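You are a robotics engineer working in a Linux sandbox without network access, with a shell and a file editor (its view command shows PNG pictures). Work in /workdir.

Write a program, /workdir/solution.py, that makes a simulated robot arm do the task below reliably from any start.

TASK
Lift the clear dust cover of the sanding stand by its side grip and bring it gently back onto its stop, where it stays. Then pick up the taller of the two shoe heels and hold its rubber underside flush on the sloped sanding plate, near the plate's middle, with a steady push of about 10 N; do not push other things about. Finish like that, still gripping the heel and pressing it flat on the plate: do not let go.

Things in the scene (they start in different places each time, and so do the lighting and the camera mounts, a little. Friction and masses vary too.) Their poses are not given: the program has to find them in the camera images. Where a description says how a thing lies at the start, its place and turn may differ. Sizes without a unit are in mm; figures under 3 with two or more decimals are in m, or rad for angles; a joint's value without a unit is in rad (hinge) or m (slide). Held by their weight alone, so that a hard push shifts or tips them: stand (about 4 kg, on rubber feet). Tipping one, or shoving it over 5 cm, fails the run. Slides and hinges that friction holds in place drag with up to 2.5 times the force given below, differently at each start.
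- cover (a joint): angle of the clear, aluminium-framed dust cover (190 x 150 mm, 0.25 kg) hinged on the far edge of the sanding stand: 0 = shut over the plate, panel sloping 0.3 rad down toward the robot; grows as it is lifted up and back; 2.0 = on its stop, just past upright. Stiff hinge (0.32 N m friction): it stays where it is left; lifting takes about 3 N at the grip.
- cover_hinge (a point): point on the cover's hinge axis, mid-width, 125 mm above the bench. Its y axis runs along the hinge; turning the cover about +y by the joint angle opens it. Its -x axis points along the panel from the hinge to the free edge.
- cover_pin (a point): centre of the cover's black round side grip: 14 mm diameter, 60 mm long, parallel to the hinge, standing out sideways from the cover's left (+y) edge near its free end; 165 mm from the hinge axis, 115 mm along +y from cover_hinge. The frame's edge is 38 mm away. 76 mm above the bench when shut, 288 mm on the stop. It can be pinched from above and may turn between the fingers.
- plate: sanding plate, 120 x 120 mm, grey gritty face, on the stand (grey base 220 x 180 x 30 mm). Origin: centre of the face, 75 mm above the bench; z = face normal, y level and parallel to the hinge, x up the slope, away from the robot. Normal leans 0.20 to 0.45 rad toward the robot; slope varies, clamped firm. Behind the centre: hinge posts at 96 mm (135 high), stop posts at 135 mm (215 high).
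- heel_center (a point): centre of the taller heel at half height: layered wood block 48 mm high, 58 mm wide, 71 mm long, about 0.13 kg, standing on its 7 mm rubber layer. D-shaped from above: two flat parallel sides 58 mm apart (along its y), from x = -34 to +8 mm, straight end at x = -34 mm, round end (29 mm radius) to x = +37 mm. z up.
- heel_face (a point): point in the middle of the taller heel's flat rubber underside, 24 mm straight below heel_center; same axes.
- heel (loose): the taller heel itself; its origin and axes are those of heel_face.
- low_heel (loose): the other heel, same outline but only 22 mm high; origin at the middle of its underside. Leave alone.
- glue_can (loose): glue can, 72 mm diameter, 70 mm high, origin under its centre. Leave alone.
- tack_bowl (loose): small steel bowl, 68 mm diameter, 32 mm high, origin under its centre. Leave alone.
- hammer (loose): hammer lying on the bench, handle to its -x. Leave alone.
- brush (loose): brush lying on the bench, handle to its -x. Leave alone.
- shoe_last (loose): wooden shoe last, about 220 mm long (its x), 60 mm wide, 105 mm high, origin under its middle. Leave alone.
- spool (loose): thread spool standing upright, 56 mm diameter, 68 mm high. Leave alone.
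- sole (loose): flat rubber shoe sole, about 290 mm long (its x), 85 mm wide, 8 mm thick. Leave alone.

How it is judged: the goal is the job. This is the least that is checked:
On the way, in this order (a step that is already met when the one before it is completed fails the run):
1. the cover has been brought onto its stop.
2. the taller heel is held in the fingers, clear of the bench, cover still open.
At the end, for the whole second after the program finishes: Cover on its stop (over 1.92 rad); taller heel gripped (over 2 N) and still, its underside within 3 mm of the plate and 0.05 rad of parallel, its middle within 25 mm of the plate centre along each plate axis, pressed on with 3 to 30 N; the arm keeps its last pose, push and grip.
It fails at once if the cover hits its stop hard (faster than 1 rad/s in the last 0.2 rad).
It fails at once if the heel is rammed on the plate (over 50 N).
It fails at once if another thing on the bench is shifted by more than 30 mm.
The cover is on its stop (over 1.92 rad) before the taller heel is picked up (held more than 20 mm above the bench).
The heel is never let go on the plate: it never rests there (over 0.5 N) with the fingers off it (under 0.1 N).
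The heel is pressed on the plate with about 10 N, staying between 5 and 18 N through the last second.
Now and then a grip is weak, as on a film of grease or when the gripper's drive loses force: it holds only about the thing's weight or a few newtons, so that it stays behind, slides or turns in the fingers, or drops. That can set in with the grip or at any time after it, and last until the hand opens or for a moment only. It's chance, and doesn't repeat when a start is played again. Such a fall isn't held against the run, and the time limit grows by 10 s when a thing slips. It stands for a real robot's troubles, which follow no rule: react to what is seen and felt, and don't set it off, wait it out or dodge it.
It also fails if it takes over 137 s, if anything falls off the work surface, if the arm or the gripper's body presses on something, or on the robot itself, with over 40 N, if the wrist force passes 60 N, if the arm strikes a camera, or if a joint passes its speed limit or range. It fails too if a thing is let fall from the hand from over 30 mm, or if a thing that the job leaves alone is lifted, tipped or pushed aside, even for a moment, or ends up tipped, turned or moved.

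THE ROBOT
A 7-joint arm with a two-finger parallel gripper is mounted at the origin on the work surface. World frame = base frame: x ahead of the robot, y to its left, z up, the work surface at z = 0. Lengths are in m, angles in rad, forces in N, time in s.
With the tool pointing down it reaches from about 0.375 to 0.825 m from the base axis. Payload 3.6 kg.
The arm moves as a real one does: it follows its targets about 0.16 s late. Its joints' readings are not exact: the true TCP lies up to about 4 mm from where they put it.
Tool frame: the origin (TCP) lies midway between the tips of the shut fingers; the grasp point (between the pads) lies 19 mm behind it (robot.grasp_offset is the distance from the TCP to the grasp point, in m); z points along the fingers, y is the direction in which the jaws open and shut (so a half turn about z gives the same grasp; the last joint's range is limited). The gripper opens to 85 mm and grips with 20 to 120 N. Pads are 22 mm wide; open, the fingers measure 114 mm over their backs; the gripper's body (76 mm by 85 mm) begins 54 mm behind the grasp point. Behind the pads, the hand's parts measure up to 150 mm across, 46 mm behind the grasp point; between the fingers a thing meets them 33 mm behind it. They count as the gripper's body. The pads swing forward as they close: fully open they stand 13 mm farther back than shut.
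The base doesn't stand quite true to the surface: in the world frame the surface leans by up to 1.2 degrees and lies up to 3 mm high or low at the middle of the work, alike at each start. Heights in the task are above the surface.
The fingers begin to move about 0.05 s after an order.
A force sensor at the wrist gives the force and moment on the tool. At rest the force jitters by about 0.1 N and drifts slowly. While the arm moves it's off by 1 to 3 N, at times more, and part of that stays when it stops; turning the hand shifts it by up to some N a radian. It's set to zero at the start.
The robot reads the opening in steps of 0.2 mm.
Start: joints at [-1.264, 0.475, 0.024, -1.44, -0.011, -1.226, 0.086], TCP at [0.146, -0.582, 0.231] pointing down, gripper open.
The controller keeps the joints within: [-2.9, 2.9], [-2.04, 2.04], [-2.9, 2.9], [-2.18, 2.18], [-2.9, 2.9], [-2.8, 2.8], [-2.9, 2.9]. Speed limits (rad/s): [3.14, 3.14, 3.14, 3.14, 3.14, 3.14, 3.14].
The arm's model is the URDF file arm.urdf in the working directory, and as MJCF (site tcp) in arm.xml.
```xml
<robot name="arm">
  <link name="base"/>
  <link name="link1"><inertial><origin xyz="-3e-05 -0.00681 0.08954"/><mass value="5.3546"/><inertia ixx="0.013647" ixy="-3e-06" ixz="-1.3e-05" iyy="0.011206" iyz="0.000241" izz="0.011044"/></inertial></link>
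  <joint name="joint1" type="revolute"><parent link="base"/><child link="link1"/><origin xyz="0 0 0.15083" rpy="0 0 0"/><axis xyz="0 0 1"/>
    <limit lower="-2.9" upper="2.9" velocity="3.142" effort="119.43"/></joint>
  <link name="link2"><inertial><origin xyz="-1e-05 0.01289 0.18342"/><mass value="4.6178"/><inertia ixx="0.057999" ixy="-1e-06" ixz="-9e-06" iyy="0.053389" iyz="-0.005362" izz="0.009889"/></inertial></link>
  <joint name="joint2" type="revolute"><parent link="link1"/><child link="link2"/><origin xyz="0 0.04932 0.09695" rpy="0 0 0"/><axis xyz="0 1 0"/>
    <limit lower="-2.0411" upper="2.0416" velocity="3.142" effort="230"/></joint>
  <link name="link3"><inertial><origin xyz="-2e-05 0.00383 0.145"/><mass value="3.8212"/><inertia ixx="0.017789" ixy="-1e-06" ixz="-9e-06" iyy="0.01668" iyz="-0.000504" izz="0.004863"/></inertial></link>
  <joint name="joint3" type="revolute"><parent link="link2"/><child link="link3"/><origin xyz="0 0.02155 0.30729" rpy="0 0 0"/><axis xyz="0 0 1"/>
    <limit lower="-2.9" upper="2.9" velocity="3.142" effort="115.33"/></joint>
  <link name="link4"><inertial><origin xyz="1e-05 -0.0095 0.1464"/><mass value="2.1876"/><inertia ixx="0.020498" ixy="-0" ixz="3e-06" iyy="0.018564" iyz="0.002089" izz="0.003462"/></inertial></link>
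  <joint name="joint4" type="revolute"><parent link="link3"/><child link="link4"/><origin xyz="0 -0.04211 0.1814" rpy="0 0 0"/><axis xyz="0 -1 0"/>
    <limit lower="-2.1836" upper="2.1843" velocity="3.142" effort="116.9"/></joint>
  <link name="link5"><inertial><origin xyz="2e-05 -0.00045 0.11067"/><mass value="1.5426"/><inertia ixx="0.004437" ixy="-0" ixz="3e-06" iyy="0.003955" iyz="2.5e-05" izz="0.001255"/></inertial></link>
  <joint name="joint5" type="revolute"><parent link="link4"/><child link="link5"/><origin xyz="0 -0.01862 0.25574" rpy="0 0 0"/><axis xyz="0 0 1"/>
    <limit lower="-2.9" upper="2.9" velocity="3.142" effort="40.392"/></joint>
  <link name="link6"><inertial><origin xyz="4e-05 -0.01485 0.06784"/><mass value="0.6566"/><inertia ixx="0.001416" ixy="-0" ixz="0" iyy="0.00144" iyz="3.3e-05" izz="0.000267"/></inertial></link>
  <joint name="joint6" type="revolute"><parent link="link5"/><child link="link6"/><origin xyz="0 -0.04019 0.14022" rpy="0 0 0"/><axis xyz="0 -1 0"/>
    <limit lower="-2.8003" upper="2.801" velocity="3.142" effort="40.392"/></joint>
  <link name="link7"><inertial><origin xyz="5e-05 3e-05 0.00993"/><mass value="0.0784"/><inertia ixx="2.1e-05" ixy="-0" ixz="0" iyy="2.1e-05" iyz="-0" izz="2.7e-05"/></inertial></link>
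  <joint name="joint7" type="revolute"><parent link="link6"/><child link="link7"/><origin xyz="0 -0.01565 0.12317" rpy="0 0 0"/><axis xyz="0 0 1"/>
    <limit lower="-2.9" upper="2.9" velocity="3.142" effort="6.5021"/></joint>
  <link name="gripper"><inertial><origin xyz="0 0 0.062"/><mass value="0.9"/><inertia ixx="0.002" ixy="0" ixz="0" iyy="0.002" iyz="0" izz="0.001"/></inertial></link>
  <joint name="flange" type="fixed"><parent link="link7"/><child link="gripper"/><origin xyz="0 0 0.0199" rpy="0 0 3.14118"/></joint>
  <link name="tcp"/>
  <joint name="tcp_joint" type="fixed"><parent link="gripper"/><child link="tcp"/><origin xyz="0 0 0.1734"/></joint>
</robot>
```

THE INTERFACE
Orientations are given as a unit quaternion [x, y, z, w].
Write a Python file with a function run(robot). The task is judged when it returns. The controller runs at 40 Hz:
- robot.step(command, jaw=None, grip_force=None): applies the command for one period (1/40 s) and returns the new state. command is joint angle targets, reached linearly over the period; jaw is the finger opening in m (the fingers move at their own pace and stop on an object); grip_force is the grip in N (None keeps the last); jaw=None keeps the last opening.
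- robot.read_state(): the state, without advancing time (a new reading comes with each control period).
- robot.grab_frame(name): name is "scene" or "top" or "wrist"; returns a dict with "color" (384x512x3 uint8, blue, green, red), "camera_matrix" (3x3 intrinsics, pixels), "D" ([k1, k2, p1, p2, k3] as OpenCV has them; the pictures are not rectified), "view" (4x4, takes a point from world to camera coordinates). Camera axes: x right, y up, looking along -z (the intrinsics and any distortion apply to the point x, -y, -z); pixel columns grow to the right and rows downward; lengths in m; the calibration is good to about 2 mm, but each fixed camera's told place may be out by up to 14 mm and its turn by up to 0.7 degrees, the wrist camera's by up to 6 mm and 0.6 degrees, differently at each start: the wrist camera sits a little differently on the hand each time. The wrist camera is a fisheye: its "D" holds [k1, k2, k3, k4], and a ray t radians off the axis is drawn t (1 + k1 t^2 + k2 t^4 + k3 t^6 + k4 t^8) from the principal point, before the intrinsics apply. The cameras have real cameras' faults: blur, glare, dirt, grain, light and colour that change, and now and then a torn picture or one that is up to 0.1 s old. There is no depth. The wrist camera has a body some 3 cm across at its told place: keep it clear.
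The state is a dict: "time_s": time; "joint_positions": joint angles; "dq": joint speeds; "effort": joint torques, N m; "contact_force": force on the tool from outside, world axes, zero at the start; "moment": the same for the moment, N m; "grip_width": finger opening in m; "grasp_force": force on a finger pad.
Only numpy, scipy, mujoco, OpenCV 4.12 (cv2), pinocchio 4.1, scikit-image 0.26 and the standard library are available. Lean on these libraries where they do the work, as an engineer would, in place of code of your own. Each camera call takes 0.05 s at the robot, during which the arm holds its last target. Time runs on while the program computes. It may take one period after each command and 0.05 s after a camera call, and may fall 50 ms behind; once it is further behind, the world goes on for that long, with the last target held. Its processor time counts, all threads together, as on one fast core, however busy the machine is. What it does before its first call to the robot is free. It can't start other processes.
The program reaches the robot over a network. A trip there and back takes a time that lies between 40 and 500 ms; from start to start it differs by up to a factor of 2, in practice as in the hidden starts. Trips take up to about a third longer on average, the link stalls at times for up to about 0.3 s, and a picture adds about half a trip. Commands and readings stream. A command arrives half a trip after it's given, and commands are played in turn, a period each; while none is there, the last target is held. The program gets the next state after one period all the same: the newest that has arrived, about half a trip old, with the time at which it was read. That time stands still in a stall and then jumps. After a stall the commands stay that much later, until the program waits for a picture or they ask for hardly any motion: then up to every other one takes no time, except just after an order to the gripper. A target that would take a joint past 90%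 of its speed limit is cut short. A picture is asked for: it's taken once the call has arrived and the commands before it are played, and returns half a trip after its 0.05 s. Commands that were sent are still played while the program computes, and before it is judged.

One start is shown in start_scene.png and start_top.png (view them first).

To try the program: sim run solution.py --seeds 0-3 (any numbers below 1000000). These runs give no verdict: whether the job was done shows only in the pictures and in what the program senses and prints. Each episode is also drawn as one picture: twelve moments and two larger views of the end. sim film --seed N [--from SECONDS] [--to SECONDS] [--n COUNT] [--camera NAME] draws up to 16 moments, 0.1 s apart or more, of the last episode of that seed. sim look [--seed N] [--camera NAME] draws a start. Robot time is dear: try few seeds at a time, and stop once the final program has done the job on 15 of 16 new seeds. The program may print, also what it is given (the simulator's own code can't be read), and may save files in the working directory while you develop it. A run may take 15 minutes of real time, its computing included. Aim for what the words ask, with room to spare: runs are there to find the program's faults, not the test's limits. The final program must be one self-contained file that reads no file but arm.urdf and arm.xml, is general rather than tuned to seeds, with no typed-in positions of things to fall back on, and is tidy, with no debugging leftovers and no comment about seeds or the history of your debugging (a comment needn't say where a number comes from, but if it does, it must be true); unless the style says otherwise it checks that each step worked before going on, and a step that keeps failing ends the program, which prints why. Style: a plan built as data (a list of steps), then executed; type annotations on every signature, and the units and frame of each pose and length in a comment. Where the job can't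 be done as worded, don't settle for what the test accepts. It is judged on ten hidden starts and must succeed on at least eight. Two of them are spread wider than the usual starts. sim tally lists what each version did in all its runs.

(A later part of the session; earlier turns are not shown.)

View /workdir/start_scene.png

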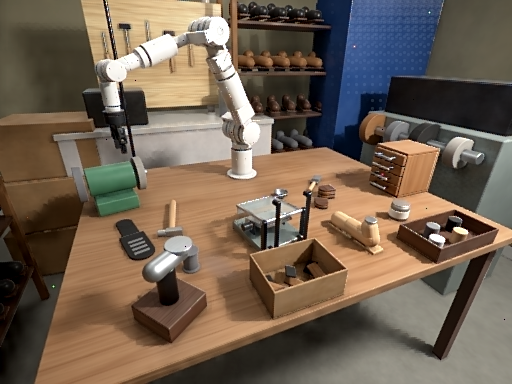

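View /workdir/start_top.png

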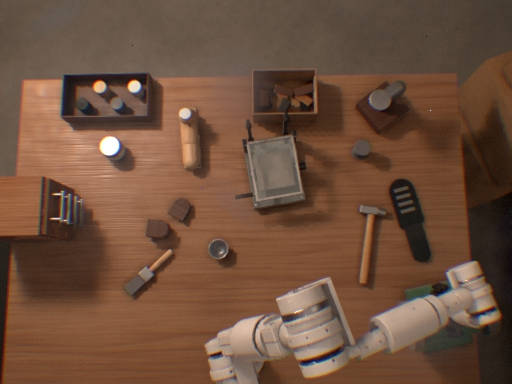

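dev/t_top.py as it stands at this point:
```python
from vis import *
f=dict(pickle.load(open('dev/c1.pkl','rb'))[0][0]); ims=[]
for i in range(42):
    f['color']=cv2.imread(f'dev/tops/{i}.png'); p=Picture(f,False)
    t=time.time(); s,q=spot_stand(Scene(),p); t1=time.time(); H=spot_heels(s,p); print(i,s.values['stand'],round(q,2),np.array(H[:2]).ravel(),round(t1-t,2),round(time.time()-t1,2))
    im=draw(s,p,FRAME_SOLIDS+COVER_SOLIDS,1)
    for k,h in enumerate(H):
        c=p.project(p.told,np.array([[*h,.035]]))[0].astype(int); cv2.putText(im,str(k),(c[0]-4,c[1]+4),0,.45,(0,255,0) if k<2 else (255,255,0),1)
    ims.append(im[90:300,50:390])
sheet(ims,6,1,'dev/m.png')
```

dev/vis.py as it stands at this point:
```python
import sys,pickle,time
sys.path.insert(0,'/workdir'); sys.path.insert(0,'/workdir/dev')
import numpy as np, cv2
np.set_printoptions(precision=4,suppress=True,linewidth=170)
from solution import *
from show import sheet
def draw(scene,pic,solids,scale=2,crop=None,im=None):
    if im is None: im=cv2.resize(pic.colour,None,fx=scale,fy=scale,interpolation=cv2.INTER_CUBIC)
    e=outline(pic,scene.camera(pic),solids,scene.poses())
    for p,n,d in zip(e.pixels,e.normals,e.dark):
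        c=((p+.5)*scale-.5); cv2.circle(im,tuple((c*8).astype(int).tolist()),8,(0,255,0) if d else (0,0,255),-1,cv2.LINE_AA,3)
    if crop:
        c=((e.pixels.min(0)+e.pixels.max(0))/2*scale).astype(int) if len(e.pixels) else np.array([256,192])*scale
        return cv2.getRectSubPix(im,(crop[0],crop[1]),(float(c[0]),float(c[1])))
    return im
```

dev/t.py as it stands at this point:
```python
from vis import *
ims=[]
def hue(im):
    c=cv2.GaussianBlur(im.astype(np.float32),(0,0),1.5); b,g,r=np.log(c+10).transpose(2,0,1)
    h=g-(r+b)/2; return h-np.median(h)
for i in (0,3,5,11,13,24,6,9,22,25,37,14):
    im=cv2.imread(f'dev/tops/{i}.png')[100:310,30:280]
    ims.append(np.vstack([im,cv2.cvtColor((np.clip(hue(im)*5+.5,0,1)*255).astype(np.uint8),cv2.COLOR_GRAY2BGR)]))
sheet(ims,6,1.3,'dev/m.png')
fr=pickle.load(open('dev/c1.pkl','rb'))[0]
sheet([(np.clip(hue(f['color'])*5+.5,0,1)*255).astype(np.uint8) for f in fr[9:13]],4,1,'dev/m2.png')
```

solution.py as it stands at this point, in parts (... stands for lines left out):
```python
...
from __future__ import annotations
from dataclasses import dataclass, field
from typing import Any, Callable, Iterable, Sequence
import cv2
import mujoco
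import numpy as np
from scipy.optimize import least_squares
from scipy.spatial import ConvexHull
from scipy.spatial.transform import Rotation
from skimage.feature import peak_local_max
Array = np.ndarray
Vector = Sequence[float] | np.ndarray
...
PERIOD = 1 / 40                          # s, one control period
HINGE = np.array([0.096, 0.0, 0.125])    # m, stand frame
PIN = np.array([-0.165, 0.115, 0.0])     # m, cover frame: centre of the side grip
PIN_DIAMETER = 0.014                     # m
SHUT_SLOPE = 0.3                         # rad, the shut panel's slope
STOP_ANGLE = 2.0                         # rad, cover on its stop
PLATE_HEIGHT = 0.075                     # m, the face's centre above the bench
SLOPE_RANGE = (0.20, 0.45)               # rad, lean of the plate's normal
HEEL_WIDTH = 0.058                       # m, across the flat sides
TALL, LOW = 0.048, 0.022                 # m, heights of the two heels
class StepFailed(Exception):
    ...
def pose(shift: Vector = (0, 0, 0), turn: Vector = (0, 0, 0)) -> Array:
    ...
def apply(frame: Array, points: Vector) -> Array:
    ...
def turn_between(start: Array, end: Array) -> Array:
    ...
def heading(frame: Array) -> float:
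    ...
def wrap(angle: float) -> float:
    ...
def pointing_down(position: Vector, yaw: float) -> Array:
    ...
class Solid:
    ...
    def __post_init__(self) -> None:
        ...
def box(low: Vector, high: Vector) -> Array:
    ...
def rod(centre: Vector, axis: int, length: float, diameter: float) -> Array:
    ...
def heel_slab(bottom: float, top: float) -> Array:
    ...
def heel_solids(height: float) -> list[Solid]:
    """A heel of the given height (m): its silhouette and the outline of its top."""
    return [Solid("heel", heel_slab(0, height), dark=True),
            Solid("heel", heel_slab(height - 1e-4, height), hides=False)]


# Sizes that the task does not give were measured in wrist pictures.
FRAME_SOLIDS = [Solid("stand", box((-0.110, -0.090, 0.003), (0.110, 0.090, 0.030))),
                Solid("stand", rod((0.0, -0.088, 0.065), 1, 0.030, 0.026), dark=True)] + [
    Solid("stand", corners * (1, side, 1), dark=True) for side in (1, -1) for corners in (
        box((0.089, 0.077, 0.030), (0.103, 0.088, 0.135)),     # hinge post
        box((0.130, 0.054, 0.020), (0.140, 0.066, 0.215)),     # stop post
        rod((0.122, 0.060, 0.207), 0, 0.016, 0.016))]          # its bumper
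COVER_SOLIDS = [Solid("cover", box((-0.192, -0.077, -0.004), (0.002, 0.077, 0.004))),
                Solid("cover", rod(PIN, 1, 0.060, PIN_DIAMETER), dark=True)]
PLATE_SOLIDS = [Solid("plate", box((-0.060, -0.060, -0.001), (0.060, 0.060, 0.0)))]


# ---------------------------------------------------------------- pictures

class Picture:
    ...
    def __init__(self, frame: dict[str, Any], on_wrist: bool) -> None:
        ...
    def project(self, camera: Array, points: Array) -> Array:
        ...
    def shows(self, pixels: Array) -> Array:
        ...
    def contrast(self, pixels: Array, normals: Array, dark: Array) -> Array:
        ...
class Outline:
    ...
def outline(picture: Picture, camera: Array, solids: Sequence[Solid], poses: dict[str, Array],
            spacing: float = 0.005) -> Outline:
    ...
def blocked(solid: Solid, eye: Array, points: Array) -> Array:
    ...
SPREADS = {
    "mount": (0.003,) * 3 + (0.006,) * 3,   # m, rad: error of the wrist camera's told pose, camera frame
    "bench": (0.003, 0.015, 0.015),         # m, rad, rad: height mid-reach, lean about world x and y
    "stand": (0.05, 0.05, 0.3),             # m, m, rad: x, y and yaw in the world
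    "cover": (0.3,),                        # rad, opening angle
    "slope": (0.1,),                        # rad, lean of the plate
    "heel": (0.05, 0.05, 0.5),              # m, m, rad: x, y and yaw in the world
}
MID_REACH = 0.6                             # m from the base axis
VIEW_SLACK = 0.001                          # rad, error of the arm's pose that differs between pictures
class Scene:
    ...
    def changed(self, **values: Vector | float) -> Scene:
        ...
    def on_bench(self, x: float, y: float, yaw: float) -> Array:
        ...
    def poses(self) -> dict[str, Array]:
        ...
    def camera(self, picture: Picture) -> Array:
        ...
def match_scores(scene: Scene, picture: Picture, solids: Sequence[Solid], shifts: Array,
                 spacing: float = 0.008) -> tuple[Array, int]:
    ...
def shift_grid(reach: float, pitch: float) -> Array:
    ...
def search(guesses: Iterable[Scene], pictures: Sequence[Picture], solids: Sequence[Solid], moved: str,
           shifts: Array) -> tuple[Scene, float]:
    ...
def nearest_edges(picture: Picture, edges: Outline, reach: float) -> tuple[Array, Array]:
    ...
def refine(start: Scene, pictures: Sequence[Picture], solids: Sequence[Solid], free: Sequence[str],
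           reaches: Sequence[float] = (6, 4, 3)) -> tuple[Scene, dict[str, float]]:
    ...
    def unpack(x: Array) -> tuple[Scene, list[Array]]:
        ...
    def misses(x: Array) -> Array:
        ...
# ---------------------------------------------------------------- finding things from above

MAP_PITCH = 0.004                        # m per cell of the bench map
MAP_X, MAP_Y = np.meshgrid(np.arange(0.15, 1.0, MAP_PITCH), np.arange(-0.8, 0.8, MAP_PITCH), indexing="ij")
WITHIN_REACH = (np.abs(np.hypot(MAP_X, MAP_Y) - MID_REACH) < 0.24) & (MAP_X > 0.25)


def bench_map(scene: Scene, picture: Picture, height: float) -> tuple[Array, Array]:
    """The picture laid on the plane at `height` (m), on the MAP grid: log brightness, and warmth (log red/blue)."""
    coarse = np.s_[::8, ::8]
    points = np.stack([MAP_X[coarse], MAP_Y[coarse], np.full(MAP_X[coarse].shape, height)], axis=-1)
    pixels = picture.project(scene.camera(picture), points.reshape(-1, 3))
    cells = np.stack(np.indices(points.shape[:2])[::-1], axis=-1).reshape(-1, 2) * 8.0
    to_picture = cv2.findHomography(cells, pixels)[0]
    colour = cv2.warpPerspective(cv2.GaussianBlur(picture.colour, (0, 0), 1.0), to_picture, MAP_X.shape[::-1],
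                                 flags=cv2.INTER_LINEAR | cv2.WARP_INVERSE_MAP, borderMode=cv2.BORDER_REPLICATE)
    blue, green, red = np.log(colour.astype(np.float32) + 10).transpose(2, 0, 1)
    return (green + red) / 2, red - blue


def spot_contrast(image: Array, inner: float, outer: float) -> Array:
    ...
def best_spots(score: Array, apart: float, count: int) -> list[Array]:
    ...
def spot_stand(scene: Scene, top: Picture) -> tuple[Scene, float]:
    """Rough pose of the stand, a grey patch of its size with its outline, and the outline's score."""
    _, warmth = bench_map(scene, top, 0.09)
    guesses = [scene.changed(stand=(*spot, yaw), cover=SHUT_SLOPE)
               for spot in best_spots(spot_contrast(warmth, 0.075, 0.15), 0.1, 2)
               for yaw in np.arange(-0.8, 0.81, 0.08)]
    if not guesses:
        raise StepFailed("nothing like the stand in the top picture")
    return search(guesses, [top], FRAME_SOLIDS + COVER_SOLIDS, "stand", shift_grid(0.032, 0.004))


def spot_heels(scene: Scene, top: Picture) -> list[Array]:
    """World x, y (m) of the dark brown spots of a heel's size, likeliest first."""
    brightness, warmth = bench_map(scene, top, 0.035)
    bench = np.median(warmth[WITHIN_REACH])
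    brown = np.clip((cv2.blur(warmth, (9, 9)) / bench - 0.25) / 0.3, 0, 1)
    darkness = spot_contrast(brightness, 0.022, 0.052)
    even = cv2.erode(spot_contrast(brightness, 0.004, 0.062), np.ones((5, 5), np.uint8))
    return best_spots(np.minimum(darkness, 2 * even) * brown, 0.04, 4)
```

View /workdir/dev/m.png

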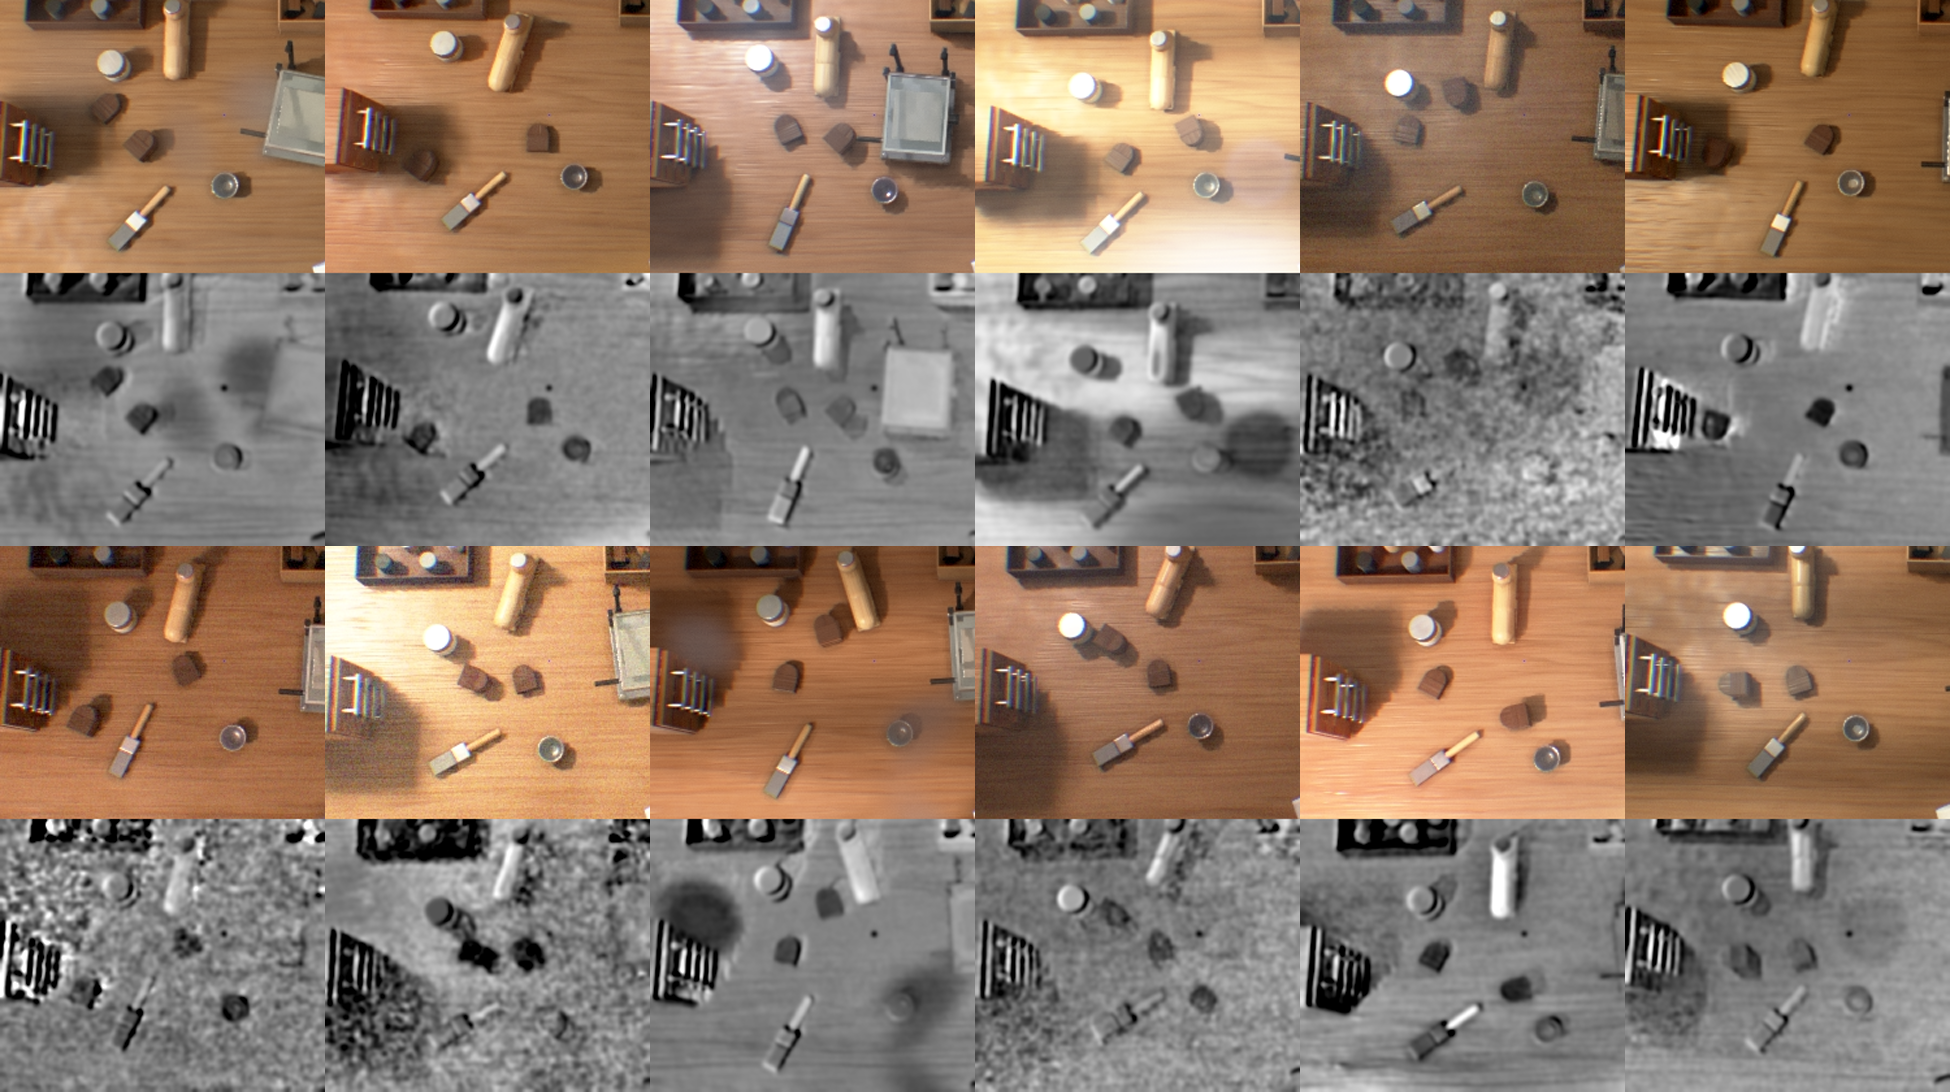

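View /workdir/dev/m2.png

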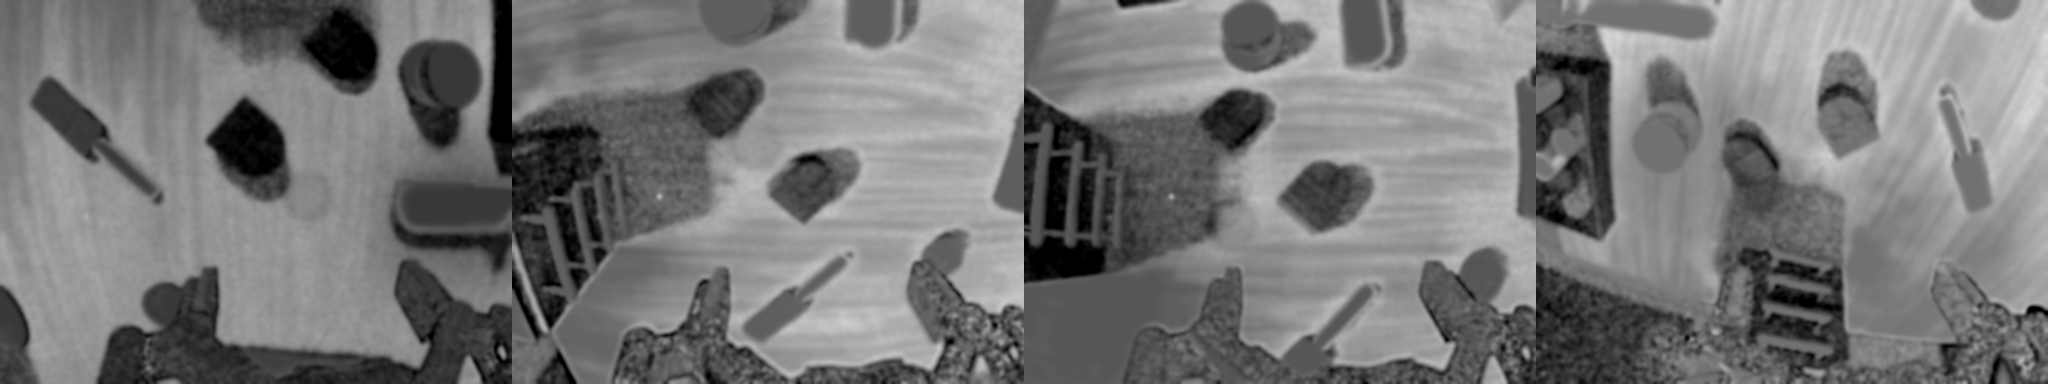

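```bash
cd /workdir && python3 - <<'E'
s=open('src/c_find.py').read()
s=s.replace('''def bench_map(scene: Scene, picture: Picture, height: float) -> tuple[Array, Array]:
    """The picture laid on the plane at `height` (m), on the MAP grid: log brightness, and warmth (log red/blue)."""''','''def bench_map(scene: Scene, picture: Picture, height: float) -> tuple[Array, Array, Array]:
    """The top picture laid on the plane at `height` (m), on the MAP grid.

    Gives log ratios: brightness, warmth (red over blue) and yellowness (green over the other two)."""''')
s=s.replace("return (green + red) / 2, red - blue","return (green + red) / 2, red - blue, green - (red + blue) / 2")
s=s.replace("_, warmth = bench_map(scene, top, 0.09)","_, warmth, _ = bench_map(scene, top, 0.09)")
s=s[:s.index("def spot_heels")]+'''def spot_heels(scene: Scene, top: Picture) -> list[Array]:
    """World x, y (m) of the dark, red-brown, D-shaped spots of a heel's size, likeliest first."""
    brightness, warmth, yellowness = bench_map(scene, top, 0.035)
    brown = np.clip((cv2.blur(warmth, (9, 9)) / np.median(warmth[WITHIN_REACH]) - 0.3) / 0.25, 0, 1)
    darker = np.clip(spot_contrast(brightness, 0.022, 0.056) / 0.2 + 0.1, 0, None)
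    redder = np.clip(spot_contrast(yellowness, 0.022, 0.056) / 0.04 + 0.1, 0, None)
    likeness = np.tanh(darker) * np.tanh(redder) * brown
    solids, shifts, rated = heel_solids((TALL + LOW) / 2), shift_grid(0.016, 0.004), []
    for spot in best_spots(likeness, 0.04, 10):
        guesses = [scene.changed(heel=(*spot, yaw)) for yaw in np.linspace(-np.pi, np.pi, 16, endpoint=False)]
        found, score = search(guesses, [top], solids, "heel", shifts)
        rated.append((score + 0.4 * likeness.flat[np.hypot(MAP_X - spot[0], MAP_Y - spot[1]).argmin()],
                      found.values["heel"][:2]))
    return [spot for _, spot in sorted(rated, key=lambda entry: -entry[0])]


'''
open('src/c_find.py','w').write(s)
E
cat src/a_head.py src/b_vision.py src/c_find.py > solution.py; sed -i 's/^    im=draw.*/    im=p.colour.copy()/' dev/t_top.py; python3 dev/t_top.py | cut -c1-100 | awk '{$2="";$3="";$4="";$5="";print}'
```

View /workdir/dev/m.png

```text
0     ] 0.6 [0.498 0.3 0.422 0.616] 0.38 0.18
1     ] 0.63 [ 0.502 0.336 0.806 -0.08 ] 0.36 0.18
2     ] 0.54 [ 0.694 0.352 0.322 -0.672] 0.39 0.17
3     ] 0.59 [ 0.51 0.116 0.402 -0.004] 0.37 0.18
4     ] 0.65 [0.378 0.032 0.47 0.264] 0.36 0.17
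5     ] 0.67 [0.558 0.612 0.474 0.144] 0.36 0.18
6     ] 0.54 [ 0.394 -0.628 0.426 0.444] 0.38 0.18
7     ] 0.64 [0.522 0.18 0.406 0.332] 0.37 0.19
8     ] 0.63 [0.554 0.188 0.498 0.304] 0.39 0.18
9     ] 0.52 [0.502 0.244 0.506 0.144] 0.37 0.17
10     ] 0.65 [0.586 0.228 0.694 0.356] 0.37 0.18
11     0.66 [0.63 0.332 0.462 0.272] 0.36 0.2
12     ] 0.67 [0.542 0.212 0.542 0.388] 0.36 0.18
13     ] 0.52 [ 0.826 -0.092 0.51 0.624] 0.35 0.17
14     ] 0.58 [0.502 0.208 0.546 0.64 ] 0.36 0.18
15     ] 0.62 [0.53 0.136 0.43 0.408] 0.35 0.18
16     ] 0.54 [0.45 0.24 0.478 0.144] 0.38 0.18
17     ] 0.55 [0.506 0.156 0.402 0.008] 0.37 0.18
18     ] 0.62 [0.67 0.328 0.558 0.364] 0.39 0.21
19     ] 0.67 [0.538 0.156 0.442 0.256] 0.37 0.21
20     ] 0.62 [0.518 0.332 0.522 0.644] 0.37 0.18
21     ] 0.65 [0.466 0.176 0.494 0.364] 0.36 0.18
22     ] 0.62 [0.534 0.312 0.426 0.588] 0.39 0.21
23     ] 0.63 [0.534 0.2 0.374 0.068] 0.37 0.18
24     ] 0.65 [0.514 0.156 0.394 0.072] 0.37 0.18
25     ] 0.55 [0.538 0.192 0.59 0.284] 0.37 0.19
26     ] 0.59 [0.678 0.364 0.606 0.208] 0.37 0.18
27     ] 0.63 [0.594 0.256 0.47 0.604] 0.37 0.17
28     ] 0.55 [0.454 0.344 0.418 0.6 ] 0.37 0.17
29     ] 0.55 [0.354 0.752 0.498 0.12 ] 0.36 0.17
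30     ] 0.6 [0.454 0.184 0.554 0.28 ] 0.36 0.18
31     ] 0.56 [0.45 0.312 0.65 0.376] 0.39 0.18
32     ] 0.57 [0.578 0.18 0.426 0.612] 0.38 0.18
33     ] 0.55 [0.542 0.348 0.406 0.012] 0.38 0.18
34     ] 0.55 [0.566 0.116 0.39 0. ] 0.39 0.18
35     ] 0.63 [0.53 0.2 0.618 0.316] 0.38 0.19
36     ] 0.59 [0.522 0.296 0.65 0.312] 0.39 0.18
37     ] 0.65 [0.522 0.316 0.426 0.112] 0.39 0.17
38     ] 0.65 [0.518 0.316 0.546 0.608] 0.38 0.18
39     ] 0.61 [0.482 0.172 0.634 0.24 ] 0.38 0.18
40     ] 0.66 [0.482 0.156 0.406 0.56 ] 0.38 0.18
41     ] 0.62 [0.542 0.256 0.442 0.616] 0.54 0.26
```

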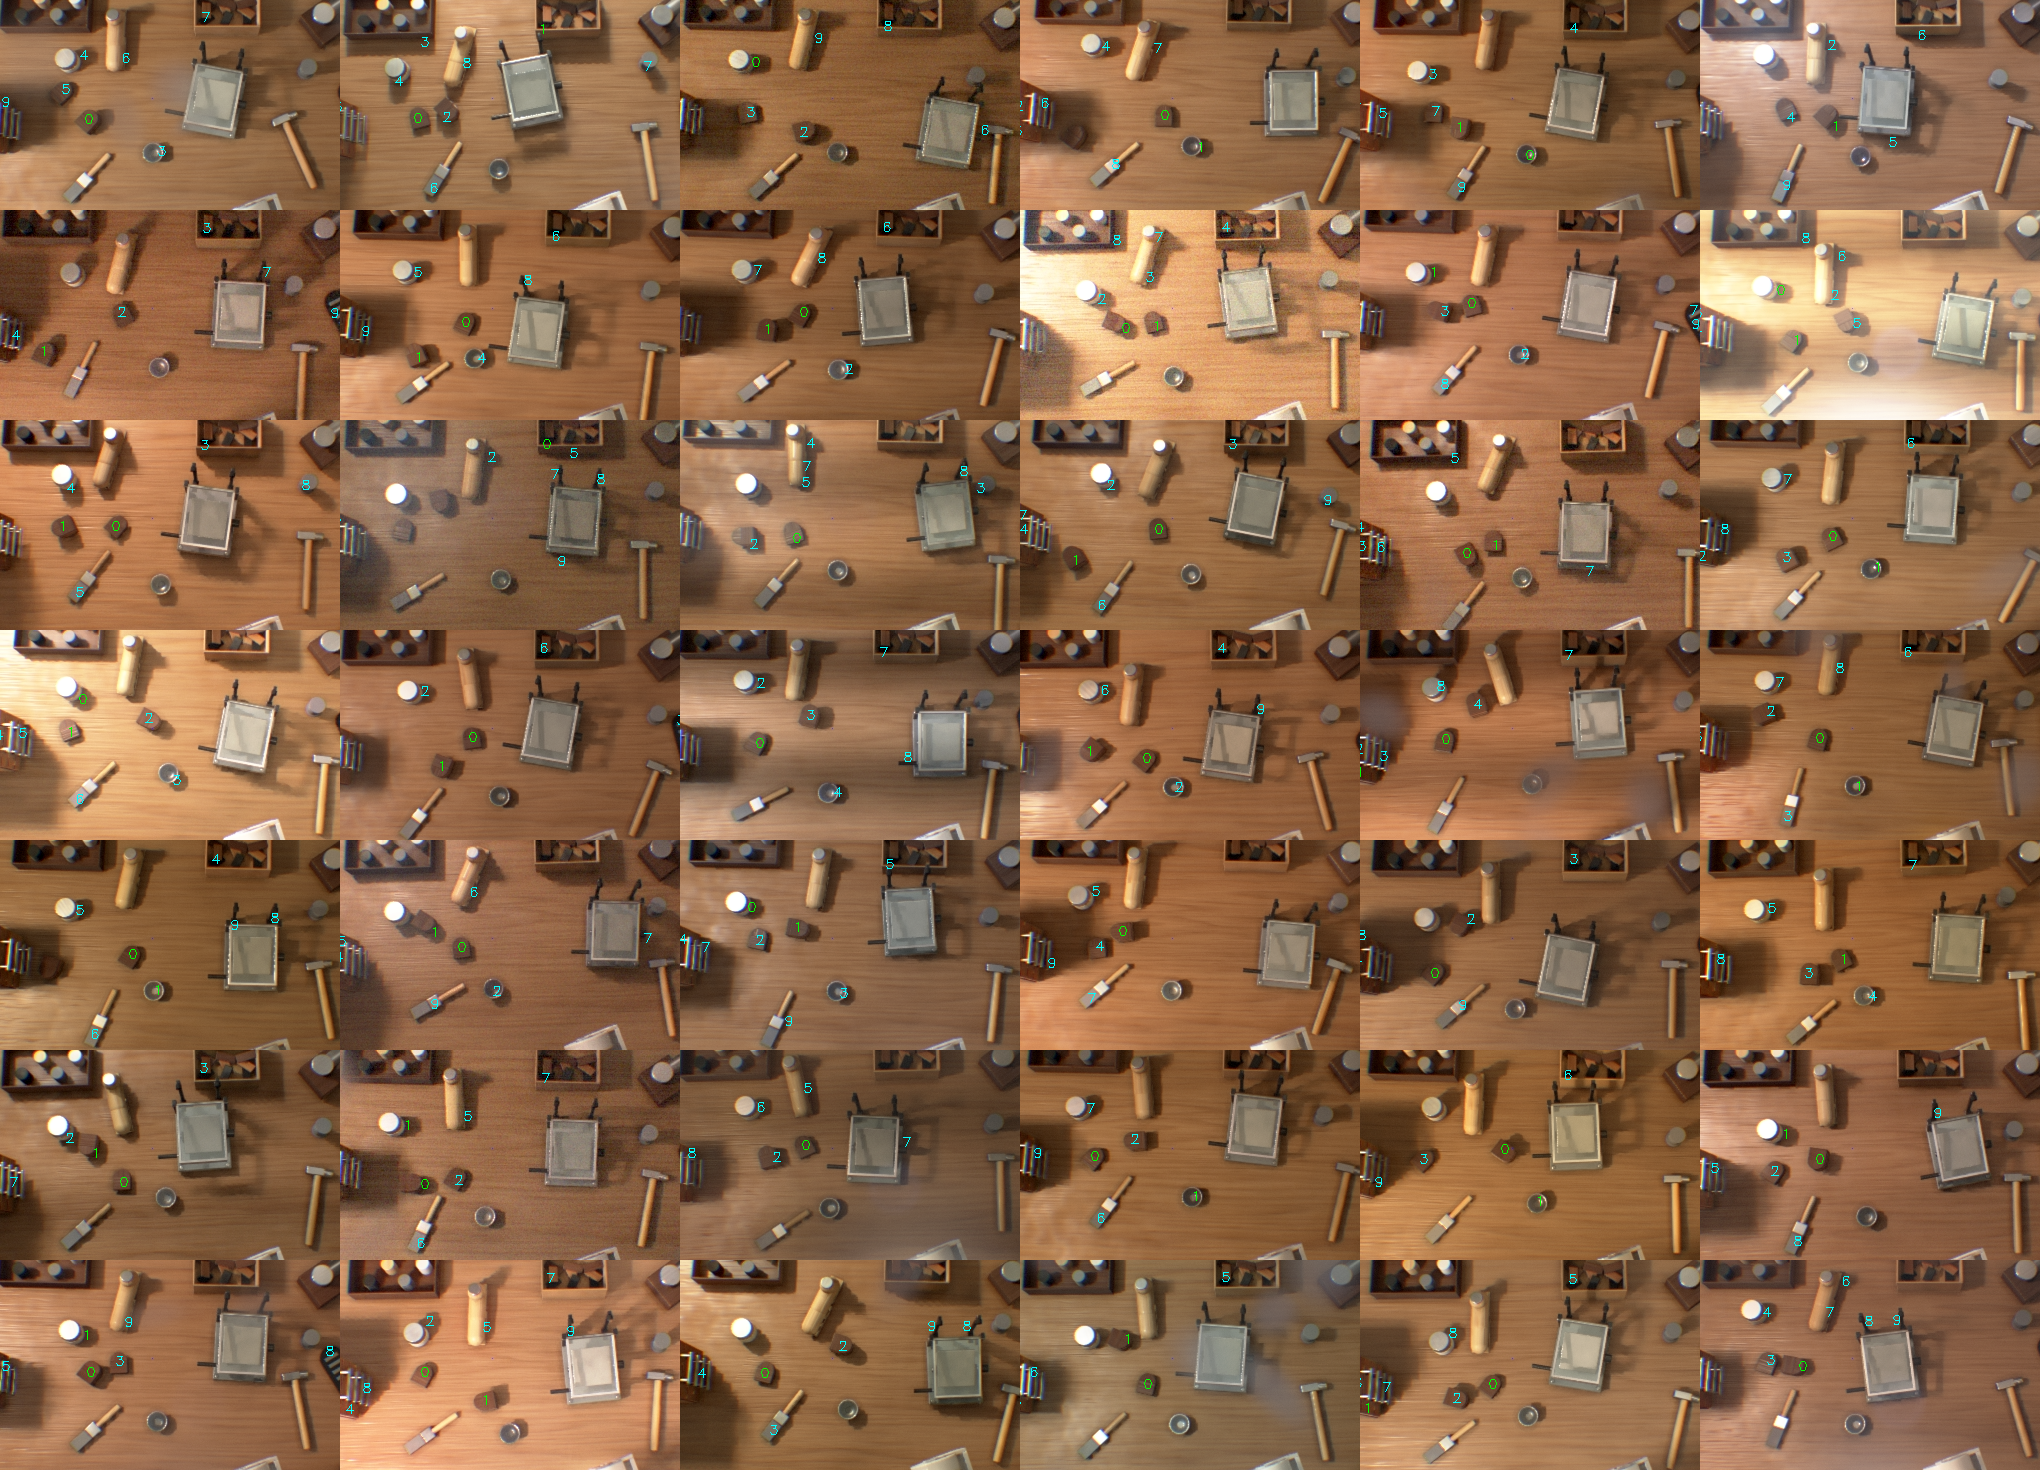

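```bash
cd /workdir && cat > src/d_arm.py <<'E'
# ---------------------------------------------------------------- the arm

JOINT_LIMITS = np.array([2.9, 2.04, 2.9, 2.18, 2.9, 2.8, 2.9])        # rad, either way
JOINT_SPEEDS = np.array([0.9, 0.9, 0.9, 0.9, 1.3, 1.3, 1.9])          # rad/s, peak in free moves
POSTURE = np.array([0.0, 0.45, 0.0, -1.45, 0.0, -1.2, 0.0])           # rad, elbow up and tool down


class Kinematics:
    """Forward and inverse kinematics of the TCP."""

    def __init__(self) -> None:
        self.model = mujoco.MjModel.from_xml_path("arm.xml")
        self.data = mujoco.MjData(self.model)

    def forward(self, joints: Array) -> Array:
        """Tool pose at the joint angles (rad)."""
        self.data.qpos[:] = joints
        mujoco.mj_kinematics(self.model, self.data)
        tool = np.eye(4)
        tool[:3, :3], tool[:3, 3] = self.data.site_xmat[0].reshape(3, 3), self.data.site_xpos[0]
        return tool

    def follow(self, tool: Array, joints: Array, rounds: int = 6, elbow_pull: float = 0.0) -> Array | None:
        """Joint angles (rad) near `joints` that give the tool pose, or None if there are none within the limits."""
        jacobian = np.zeros((6, 7))
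        for _ in range(rounds):
            now = self.forward(joints)
            error = np.r_[tool[:3, 3] - now[:3, 3], turn_between(now, tool)]
            if np.abs(error).max() < 1e-6:
                break
            mujoco.mj_comPos(self.model, self.data)
            mujoco.mj_jacSite(self.model, self.data, jacobian[:3], jacobian[3:], 0)
            drift = -elbow_pull * joints[2] * np.eye(7)[2]
            change = drift + jacobian.T @ np.linalg.solve(jacobian @ jacobian.T + 1e-5 * np.eye(6),
                                                          error - jacobian @ drift)
            joints = joints + change * min(1.0, 0.3 / np.abs(change).max())
        return joints if np.abs(error).max() < 5e-4 and (np.abs(joints) < JOINT_LIMITS - 0.015).all() else None

    def solve(self, tool: Array, margin: float = 0.06) -> Array | None:
        """Elbow-up joint angles (rad) for the tool pose, `margin` (rad) inside the limits, or None."""
        bearing = np.arctan2(tool[1, 3], tool[0, 3])
        guess = POSTURE + (bearing, 0, 0, 0, 0, 0, wrap(bearing - heading(tool)))
        joints = self.follow(tool, guess, rounds=40, elbow_pull=0.3)
        usable = joints is not None and (np.abs(joints) < JOINT_LIMITS - margin).all() and joints[3] < -0.35
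        return joints if usable else None


def eased(seconds: float) -> Array:
    """Progress (0 to 1) at each control period of a minimum-jerk move."""
    phase = np.linspace(0, 1, max(2, round(seconds / PERIOD)) + 1)[1:]
    return phase ** 3 * (10 - 15 * phase + 6 * phase ** 2)


class Arm:
    """Streams targets to the robot and keeps its readings."""

    def __init__(self, robot: Any) -> None:
        self.robot = robot
        self.kinematics = Kinematics()
        self.readings = [robot.read_state()]
        self.joints = np.array(self.state["joint_positions"])   # rad, last target
        self.target = self.kinematics.forward(self.joints)      # tool pose, last target
        self.watch: Callable[[], None] | None = None            # called each period; may raise StepFailed

    @property
    def state(self) -> dict[str, Any]:
        return self.readings[-1]

    def mean(self, key: str, periods: int) -> Array:
        """Mean of a reading over the last `periods`."""
        return np.mean([state[key] for state in self.readings[-periods:]], axis=0)

    def tool(self) -> Array:
        """Tool pose by the newest joint readings."""
        return self.kinematics.forward(self.state["joint_positions"])

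    def send(self, joints: Array, jaw: float | None = None, grip_force: float | None = None) -> None:
        """One period toward the joint angles (rad); `jaw` in m, `grip_force` in N."""
        self.joints, self.target = joints, self.kinematics.forward(joints)
        self.readings.append(self.robot.step(joints, jaw=jaw, grip_force=grip_force))
        if self.watch:
            self.watch()

    def track(self, tool: Array) -> None:
        """One period toward a nearby tool pose."""
        joints = self.kinematics.follow(tool, self.joints)
        if joints is None:
            raise StepFailed("the path leaves the arm's reach")
        self.send(joints)

    def wait(self, seconds: float) -> None:
        for _ in range(round(seconds / PERIOD)):
            self.send(self.joints)

    def settle(self, tolerance: float = 0.003, patience: float = 2.0) -> None:
        """Wait, `patience` (s) at most, until the joints rest within `tolerance` (rad) of their targets."""
        for _ in range(round(patience / PERIOD)):
            self.send(self.joints)
            if (np.abs(self.state["joint_positions"] - self.joints).max() < tolerance
                    and np.abs(self.state["dq"]).max() < 10 * tolerance):
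                return

    def swing(self, tool: Array) -> None:
        """Move through free space to a tool pose, straight in joint space."""
        start, end = self.joints, self.kinematics.solve(tool, margin=0.03)
        if end is None:
            raise StepFailed("the pose is out of reach")
        travel = np.abs(end - start) / JOINT_SPEEDS
        for share in eased(max(1.875 * travel.max(), 1.9 * np.sqrt(travel.max()), 0.3)):
            self.send(start + share * (end - start))

    def glide(self, tool: Array, speed: float = 0.2) -> None:
        """Move to a tool pose in a straight line, at `speed` (m/s) at most."""
        start = self.target
        shift, turn = tool[:3, 3] - start[:3, 3], turn_between(start, tool)
        for share in eased(max(1.875 * np.linalg.norm(shift) / speed, 2.0 * np.linalg.norm(turn), 0.6)):
            between = pose(turn=share * turn) @ start
            between[:3, 3] = start[:3, 3] + share * shift
            self.track(between)

    def rise(self, height: float, speed: float = 0.3) -> None:
        """Move straight up until the TCP is at least at `height` (m, world z)."""
        if self.target[2, 3] < height - 0.005:
            self.glide(pose((0, 0, height - self.target[2, 3])) @ self.target, speed)

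    def open(self, width: float) -> None:
        """Open the jaws to `width` (m) and wait for them."""
        self.send(self.joints, jaw=width)
        for _ in range(round(2.5 / PERIOD)):
            if abs(self.state["grip_width"] - width) < 0.002:
                return
            self.send(self.joints)
        raise StepFailed("the jaws do not open")

    def close(self, force: float) -> float:
        """Shut the jaws with `force` (N); the opening (m) at which they stop."""
        before = self.state["grip_width"]
        self.send(self.joints, jaw=0.0, grip_force=force)
        for _ in range(round(2.5 / PERIOD)):
            self.send(self.joints)
            earlier = self.readings[-10]
            if (self.state["grip_width"] < before - 0.002 and self.state["time_s"] > earlier["time_s"] + 0.15
                    and abs(self.state["grip_width"] - earlier["grip_width"]) < 0.0003):
                break
        return self.state["grip_width"]

    def picture(self, camera: str = "wrist") -> Picture:
        """A picture taken once the arm is at rest."""
        self.settle(0.006)
        return Picture(self.robot.grab_frame(camera), on_wrist=camera == "wrist")


E
cat > src/e_job.py <<'E'
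# ---------------------------------------------------------------- the job

CAMERA = np.array([0.0855, -0.025, -0.143])   # m, tool frame: nominal place of the wrist camera
SIGHT = np.array([-0.184, 0.0, 0.983])        # tool frame: its line of sight through the unobstructed picture's middle
CRUISE_HEIGHT = 0.35                          # m, world z of the TCP that clears the open cover and the clutter
PIN_GRIP = 20.0                               # N, light enough for the grip to turn between the pads
PIN_OPENING = 0.045                           # m


@dataclass
class Job:
    """What the steps share."""
    arm: Arm
    grasp_offset: float                                      # m from the TCP back to the grasp point
    scene: Scene = field(default_factory=Scene)
    top: Picture | None = None
    stand_pictures: list[Picture] = field(default_factory=list)


@dataclass(frozen=True)
class Viewpoint:
    """Where to put the wrist camera, relative to the frame of the thing looked at."""
    yaw: float        # rad, direction of the tool's x axis
    lean: float       # rad, how far the hand leans over toward its camera's side (negative: the other way)
    distance: float   # m from the camera to the thing


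def look(job: Job, frame: Array, view: Viewpoint) -> Picture:
    """Picture of the origin of `frame`, with as much of the view's lean as the arm can reach."""
    for share in (1.0, 0.75, 0.5, 0.25, 0.0):
        for farther in (0.0, 0.05, -0.05):
            tool = (frame @ pose(turn=(0, 0, view.yaw)) @ pose(turn=(0, share * view.lean, 0))
                    @ pointing_down((0, 0, 0), 0) @ pose(-CAMERA - (view.distance + farther) * SIGHT))
            if job.arm.kinematics.solve(tool) is not None:
                job.arm.swing(tool)
                return job.arm.picture()
    raise StepFailed("no viewpoint within reach")


def survey_bench(job: Job) -> None:
    """Find the stand roughly in the top picture."""
    job.top = job.arm.picture("top")
    job.scene, score = spot_stand(job.scene, job.top)
    if score < 0.4:
        raise StepFailed(f"the stand is not recognised from above (score {score:.2f})")


def locate_stand(job: Job) -> None:
    """Fit the stand, the cover's angle, the bench and the camera's mount to three wrist pictures."""
    job.arm.rise(CRUISE_HEIGHT - 0.03)
    x, y, yaw = job.scene.values["stand"]
    centre = pose((x + 0.015, y + 0.015, 0.11), (0, 0, yaw))
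    pictures = [look(job, centre, view) for view in (
        Viewpoint(-1.3, 0.3, 0.42), Viewpoint(0.0, -0.3, 0.42), Viewpoint(np.pi / 2, 0.4, 0.42))]
    job.scene = fit_stand(job.scene, pictures)
    job.stand_pictures = pictures


def fit_cover(scene: Scene, pictures: Sequence[Picture], angles: Iterable[float]) -> Scene:
    """The scene with the one of the cover's `angles` (rad) that the pictures support best."""
    hiding = [Solid(solid.body, solid.corners, tracked=False) for solid in FRAME_SOLIDS[:1]]
    return search([scene.changed(cover=angle) for angle in angles], pictures, COVER_SOLIDS + hiding, "stand",
                  shift_grid(0, 1))[0]


def fit_stand(rough: Scene, pictures: Sequence[Picture]) -> Scene:
    solids = FRAME_SOLIDS + COVER_SOLIDS
    guesses = [rough.changed(stand=rough.values["stand"] + (0, 0, turn)) for turn in np.arange(-0.12, 0.13, 0.04)]
    scene, _ = search(guesses, pictures, solids, "stand", shift_grid(0.045, 0.003))
    scene = fit_cover(scene, pictures, np.arange(0, 1.5, 0.04))
    scene, _ = refine(scene, pictures, solids, ("mount", "bench", "stand", "cover"), (10, 7, 5))
    scene = fit_cover(scene, pictures, np.arange(0, 1.5, 0.03))
    scene, support = refine(scene.changed(mount=np.zeros(6)) if False else scene, pictures, solids, ("mount", "bench", "stand", "cover"), (5, 3, 3))
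    print(scene.values, support)
    if min(support.values()) < 0.35:
        raise StepFailed(f"the stand's model does not fit the pictures ({support})")
    return scene


def pin_hold(job: Job, angle: float, lean: float, slack: float = 0.0) -> Array:
    """Tool pose that pinches the side grip from above with the cover at `angle` (rad).

    `lean` (rad) tips the hand away from the robot; `slack` (m) moves it away from the hinge."""
    poses = job.scene.changed(cover=angle).poses()
    hold = poses["stand"] @ pose(turn=(0, lean, 0)) @ pointing_down((0, 0, 0), np.pi / 2)
    hold[:3, 3] = apply(poses["cover"], PIN + (-slack, 0.003, 0))
    return hold @ pose((0, 0, job.grasp_offset))


def reachable_lean(job: Job, angle: float) -> float:
    """The least lean (rad) with which the arm comfortably reaches the side grip with the cover at `angle` (rad)."""
    for lean in (0.0, 0.1, -0.1, 0.2, -0.2, 0.3, -0.3):
        if job.arm.kinematics.solve(pin_hold(job, angle, lean), margin=0.08) is not None:
            return lean
    raise StepFailed("the side grip is out of reach")


def grip_pin(job: Job) -> None:
    """Pinch the cover's side grip."""
    arm, angle = job.arm, job.scene.values["cover"][0]
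    hold = pin_hold(job, angle, reachable_lean(job, angle))
    arm.send(arm.joints, jaw=PIN_OPENING, grip_force=PIN_GRIP)
    arm.swing(hold @ pose((0, 0, -0.07)))
    arm.glide(hold, 0.1)
    arm.settle()
    job.bias = arm.mean("contact_force", 4)
    width = arm.close(PIN_GRIP)
    print('pin width', width, arm.state['grasp_force'], arm.state['contact_force'] - job.bias)
    if abs(width - PIN_DIAMETER) > 0.004:
        raise StepFailed(f"the side grip is not between the fingers (opening {1e3 * width:.0f} mm)")


def swing_cover(job: Job) -> None:
    """Carry the side grip round the hinge, then creep on until the stop is felt."""
    arm, start = job.arm, job.scene.values["cover"][0]
    leans = reachable_lean(job, start), reachable_lean(job, STOP_ANGLE)
    slack = 0.0

    def advance(angle: float) -> float:
        nonlocal slack
        if arm.state["grip_width"] < PIN_DIAMETER - 0.005:
            raise StepFailed("the side grip slipped out of the fingers")
        cover = job.scene.changed(cover=angle).poses()["cover"]
        grip = np.linalg.inv(job.scene.poses()["stand"] @ pose(HINGE)) @ arm.tool() @ (0, 0, -job.grasp_offset, 1)
        seen = np.arctan2(grip[2], -grip[0]) + SHUT_SLOPE
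        inward, _, along = (arm.mean("contact_force", 3) - job.bias) @ job.scene.changed(cover=seen).poses()["cover"][:3, :3]
        slack = np.clip(slack - 2e-4 * PERIOD * (inward - np.clip(inward, -2, 2)), -0.008, 0.008)
        arm.track(pin_hold(job, angle, np.interp(angle, (start, STOP_ANGLE), leans), slack))
        job.trace.append((arm.state['time_s'], angle, seen, inward, along, slack, arm.state['grip_width'], arm.state['grasp_force']))
        return -along

    job.trace = []
    near = max(start, STOP_ANGLE - 0.07)
    for share in eased(1.0 + 3.0 * (near - start)):
        advance(start + share * (near - start))
    drags = []
    for angle in np.arange(near, STOP_ANGLE + 0.05, 0.03 * PERIOD):
        drags.append(advance(angle))
        if len(drags) > 40 and drags[-1] > np.median(drags[20:]) + 3.0:
            break
    for share in eased(0.4):
        advance(angle - share * 0.015)
    for r in job.trace[::12]: print(np.round(r, 4))
    job.scene = job.scene.changed(cover=STOP_ANGLE)


def release_pin(job: Job) -> None:
    """Let go of the side grip and draw the hand up clear of it."""
    job.arm.open(PIN_OPENING)
    job.arm.glide(job.arm.target @ pose((0, 0, -0.06)))


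E
cat > dev/rec.py <<'E'

# ---- recorder
import pickle as _pk, time as _tm, traceback as _tb, hashlib as _hl
np.set_printoptions(precision=4,suppress=True,linewidth=170)
class _Rec:
    def __init__(s,r): s.r=r; s.frames=[]; s.log=[]; s.grasp_offset=r.grasp_offset
    def read_state(s): return s.r.read_state()
    def step(s,q,jaw=None,grip_force=None):
        st=s.r.step(q,jaw=jaw,grip_force=grip_force); s.log.append((np.array(q),st,jaw,grip_force)); return st
    def grab_frame(s,n):
        f=s.r.grab_frame(n); g=dict(f); g['name']=n; g['state']=s.r.read_state(); g['i']=len(s.log); s.frames.append(g); return f
_run=run
def run(robot):
    r=_Rec(robot)
    try: _run(r)
    except Exception: print(_tb.format_exc())
    name='dev/rec/%d.pkl'%int(_tm.time()*1000%1e9); print('REC',name)
    _pk.dump((r.frames,r.log),open(name,'wb'))
E
mkdir -p dev/rec
cat > dev/x1.py <<'E'
def run(robot):
    job=Job(Arm(robot),robot.grasp_offset); arm=job.arm
    for f in (survey_bench,locate_stand,grip_pin,swing_cover,release_pin):
        f(job); print(f.__name__,arm.state['time_s'])
    x,y,yaw=job.scene.values['stand']; c=pose((x,y,.1),(0,0,yaw))
    arm.send(arm.joints,jaw=.085)
    arm.rise(.36)
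    look(job,c@pose((-.01,0,.03)),Viewpoint(np.pi/2+.3,.55,.45))
    look(job,c,Viewpoint(0.3,-.45,.44))
    H=np.array(spot_heels(job.scene,job.top)[:5]); h=np.median(H,axis=0); print(H,h)
    c=pose((*h,.03))
    look(job,c,Viewpoint(0,.0,.48))
    look(job,c,Viewpoint(0,-.45,.48))
    look(job,c,Viewpoint(1.2,.3,.48))
E
cat > dev/go.sh <<'E'
#!/bin/bash
# usage: go.sh program seeds ; names the recordings by seed
cd /workdir; sim run $1 --seeds $2 > dev/last.txt 2>&1
awk '/^seed [0-9]+:/{s=$2; sub(":","",s)} /REC dev/{print $2, s}' dev/last.txt | while read f s; do mv $f dev/rec/$3$s.pkl; done
cat dev/last.txt >> dev/all_runs.txt; grep -v "REC dev" dev/last.txt
E
chmod +x dev/go.sh
sed -i 's/box((-0.192, -0.077, -0.004), (0.002, 0.077, 0.004))/box((-0.193, -0.077, 0.000), (-0.002, 0.077, 0.008))/' src/b_vision.py
cat src/*.py > solution.py
cat > dev/t.py <<'E'
from vis import *
fr=pickle.load(open('dev/c1.pkl','rb'))[0]
P=[Picture(fr[i],True) for i in (5,3,7)]
t=time.time();s,_=spot_stand(Scene(),Picture(fr[0],False)); s=fit_stand(s,P); print(time.time()-t)
class R:
    grasp_offset=.0187
    def __init__(s): s.q=fr[0]['state']['joint_positions']; s.t=0; s.w=.085; s.L=[]
    def read_state(s): return dict(joint_positions=s.q,dq=np.zeros(7),time_s=s.t,contact_force=np.zeros(3),moment=np.zeros(3),grip_width=s.w,grasp_force=20)
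    def step(s,q,jaw=None,grip_force=None):
        s.q=q; s.t+=.025; s.L.append(q)
        if jaw is not None: s.w=max(jaw,.014)
        return s.read_state()
    def grab_frame(s,n):
        T=Kinematics().forward(s.q); print(n,s.t,T[:3,3],s.q); return fr[0] if n=='top' else fr[[5,3,7,2,2,2,2,2,2][s.k()]]
    n=-1
    def k(s): s.n+=1; return s.n
exec(open('dev/x1.py').read()); r=R(); run(r)
E
python3 dev/t.py | grep -v '^\[[ 0-9]*\.[0-9 ]* [0-9. -]*0.014 *20'
```

```text
{'mount': array([ 0.0001, -0.0029,  0.008 ,  0.0088,  0.0043, -0.0124]), 'bench': array([-0.0061, -0.0268, -0.0144]), 'stand': array([ 0.5487, -0.122 , -0.1862]), 'cover': array([0.297]), 'slope': array([0.]), 'heel': array([0., 0., 0.])} {'stand': 0.5793499043977055, 'cover': 0.5413907284768212}
1.259110450744629
top 0.025 [ 0.1466 -0.5809  0.2297] [-1.2671  0.4755  0.0265 -1.4438 -0.0082 -1.2239  0.0843]
survey_bench 0.025
wrist 2.549999999999995 [ 0.5561 -0.1792  0.3702] [-0.3837  0.49    0.0097 -1.0589  0.2633 -1.7304  1.1097]
wrist 4.199999999999992 [ 0.4825 -0.1157  0.3654] [-0.1267  0.0233 -0.0128 -1.7227 -0.0065 -1.0957  0.023 ]
wrist 5.750000000000014 [ 0.6132 -0.0127  0.3618] [ 0.2394  0.5256 -0.0062 -1.14   -0.3655 -1.6323 -1.1705]
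{'mount': array([ 0.0001, -0.0029,  0.008 ,  0.0088,  0.0043, -0.0124]), 'bench': array([-0.0061, -0.0268, -0.0144]), 'stand': array([ 0.5487, -0.122 , -0.1862]), 'cover': array([0.297]), 'slope': array([0.]), 'heel': array([0., 0., 0.])} {'stand': 0.5793499043977055, 'cover': 0.5413907284768212}
locate_stand 5.750000000000014
pin width 0.014 20 [0. 0. 0.]
grip_pin 9.02500000000006
swing_cover 19.32499999999997
release_pin 19.949999999999935
wrist 22.024999999999817 [0.5462 0.0359 0.3866] [ 0.4369  0.3548 -0.0087 -1.4118 -0.5172 -1.5635 -1.2018]
wrist 23.874999999999712 [ 0.4224 -0.1616  0.3587] [-0.4035 -0.1054 -0.0189 -1.8681  0.2647 -1.0017 -0.6367]
[[0.426 0.624]
 [0.39  0.06 ]
 [0.514 0.656]
 [0.726 0.328]
 [0.498 0.3  ]] [0.498 0.328]
wrist 26.02499999999959 [0.5008 0.303  0.3588] [ 0.6168  0.3941  0.0085 -1.2362 -0.0033 -1.5114  0.6253]
wrist 27.749999999999492 [0.3575 0.303  0.3273] [ 1.0649 -0.0072 -0.0151 -1.9592 -0.4634 -1.0051  1.2654]
wrist 31.024999999999306 [0.5575 0.412  0.3433] [ 0.7575  0.9237  0.0096 -0.4025 -0.1524 -2.084  -0.4923]
```

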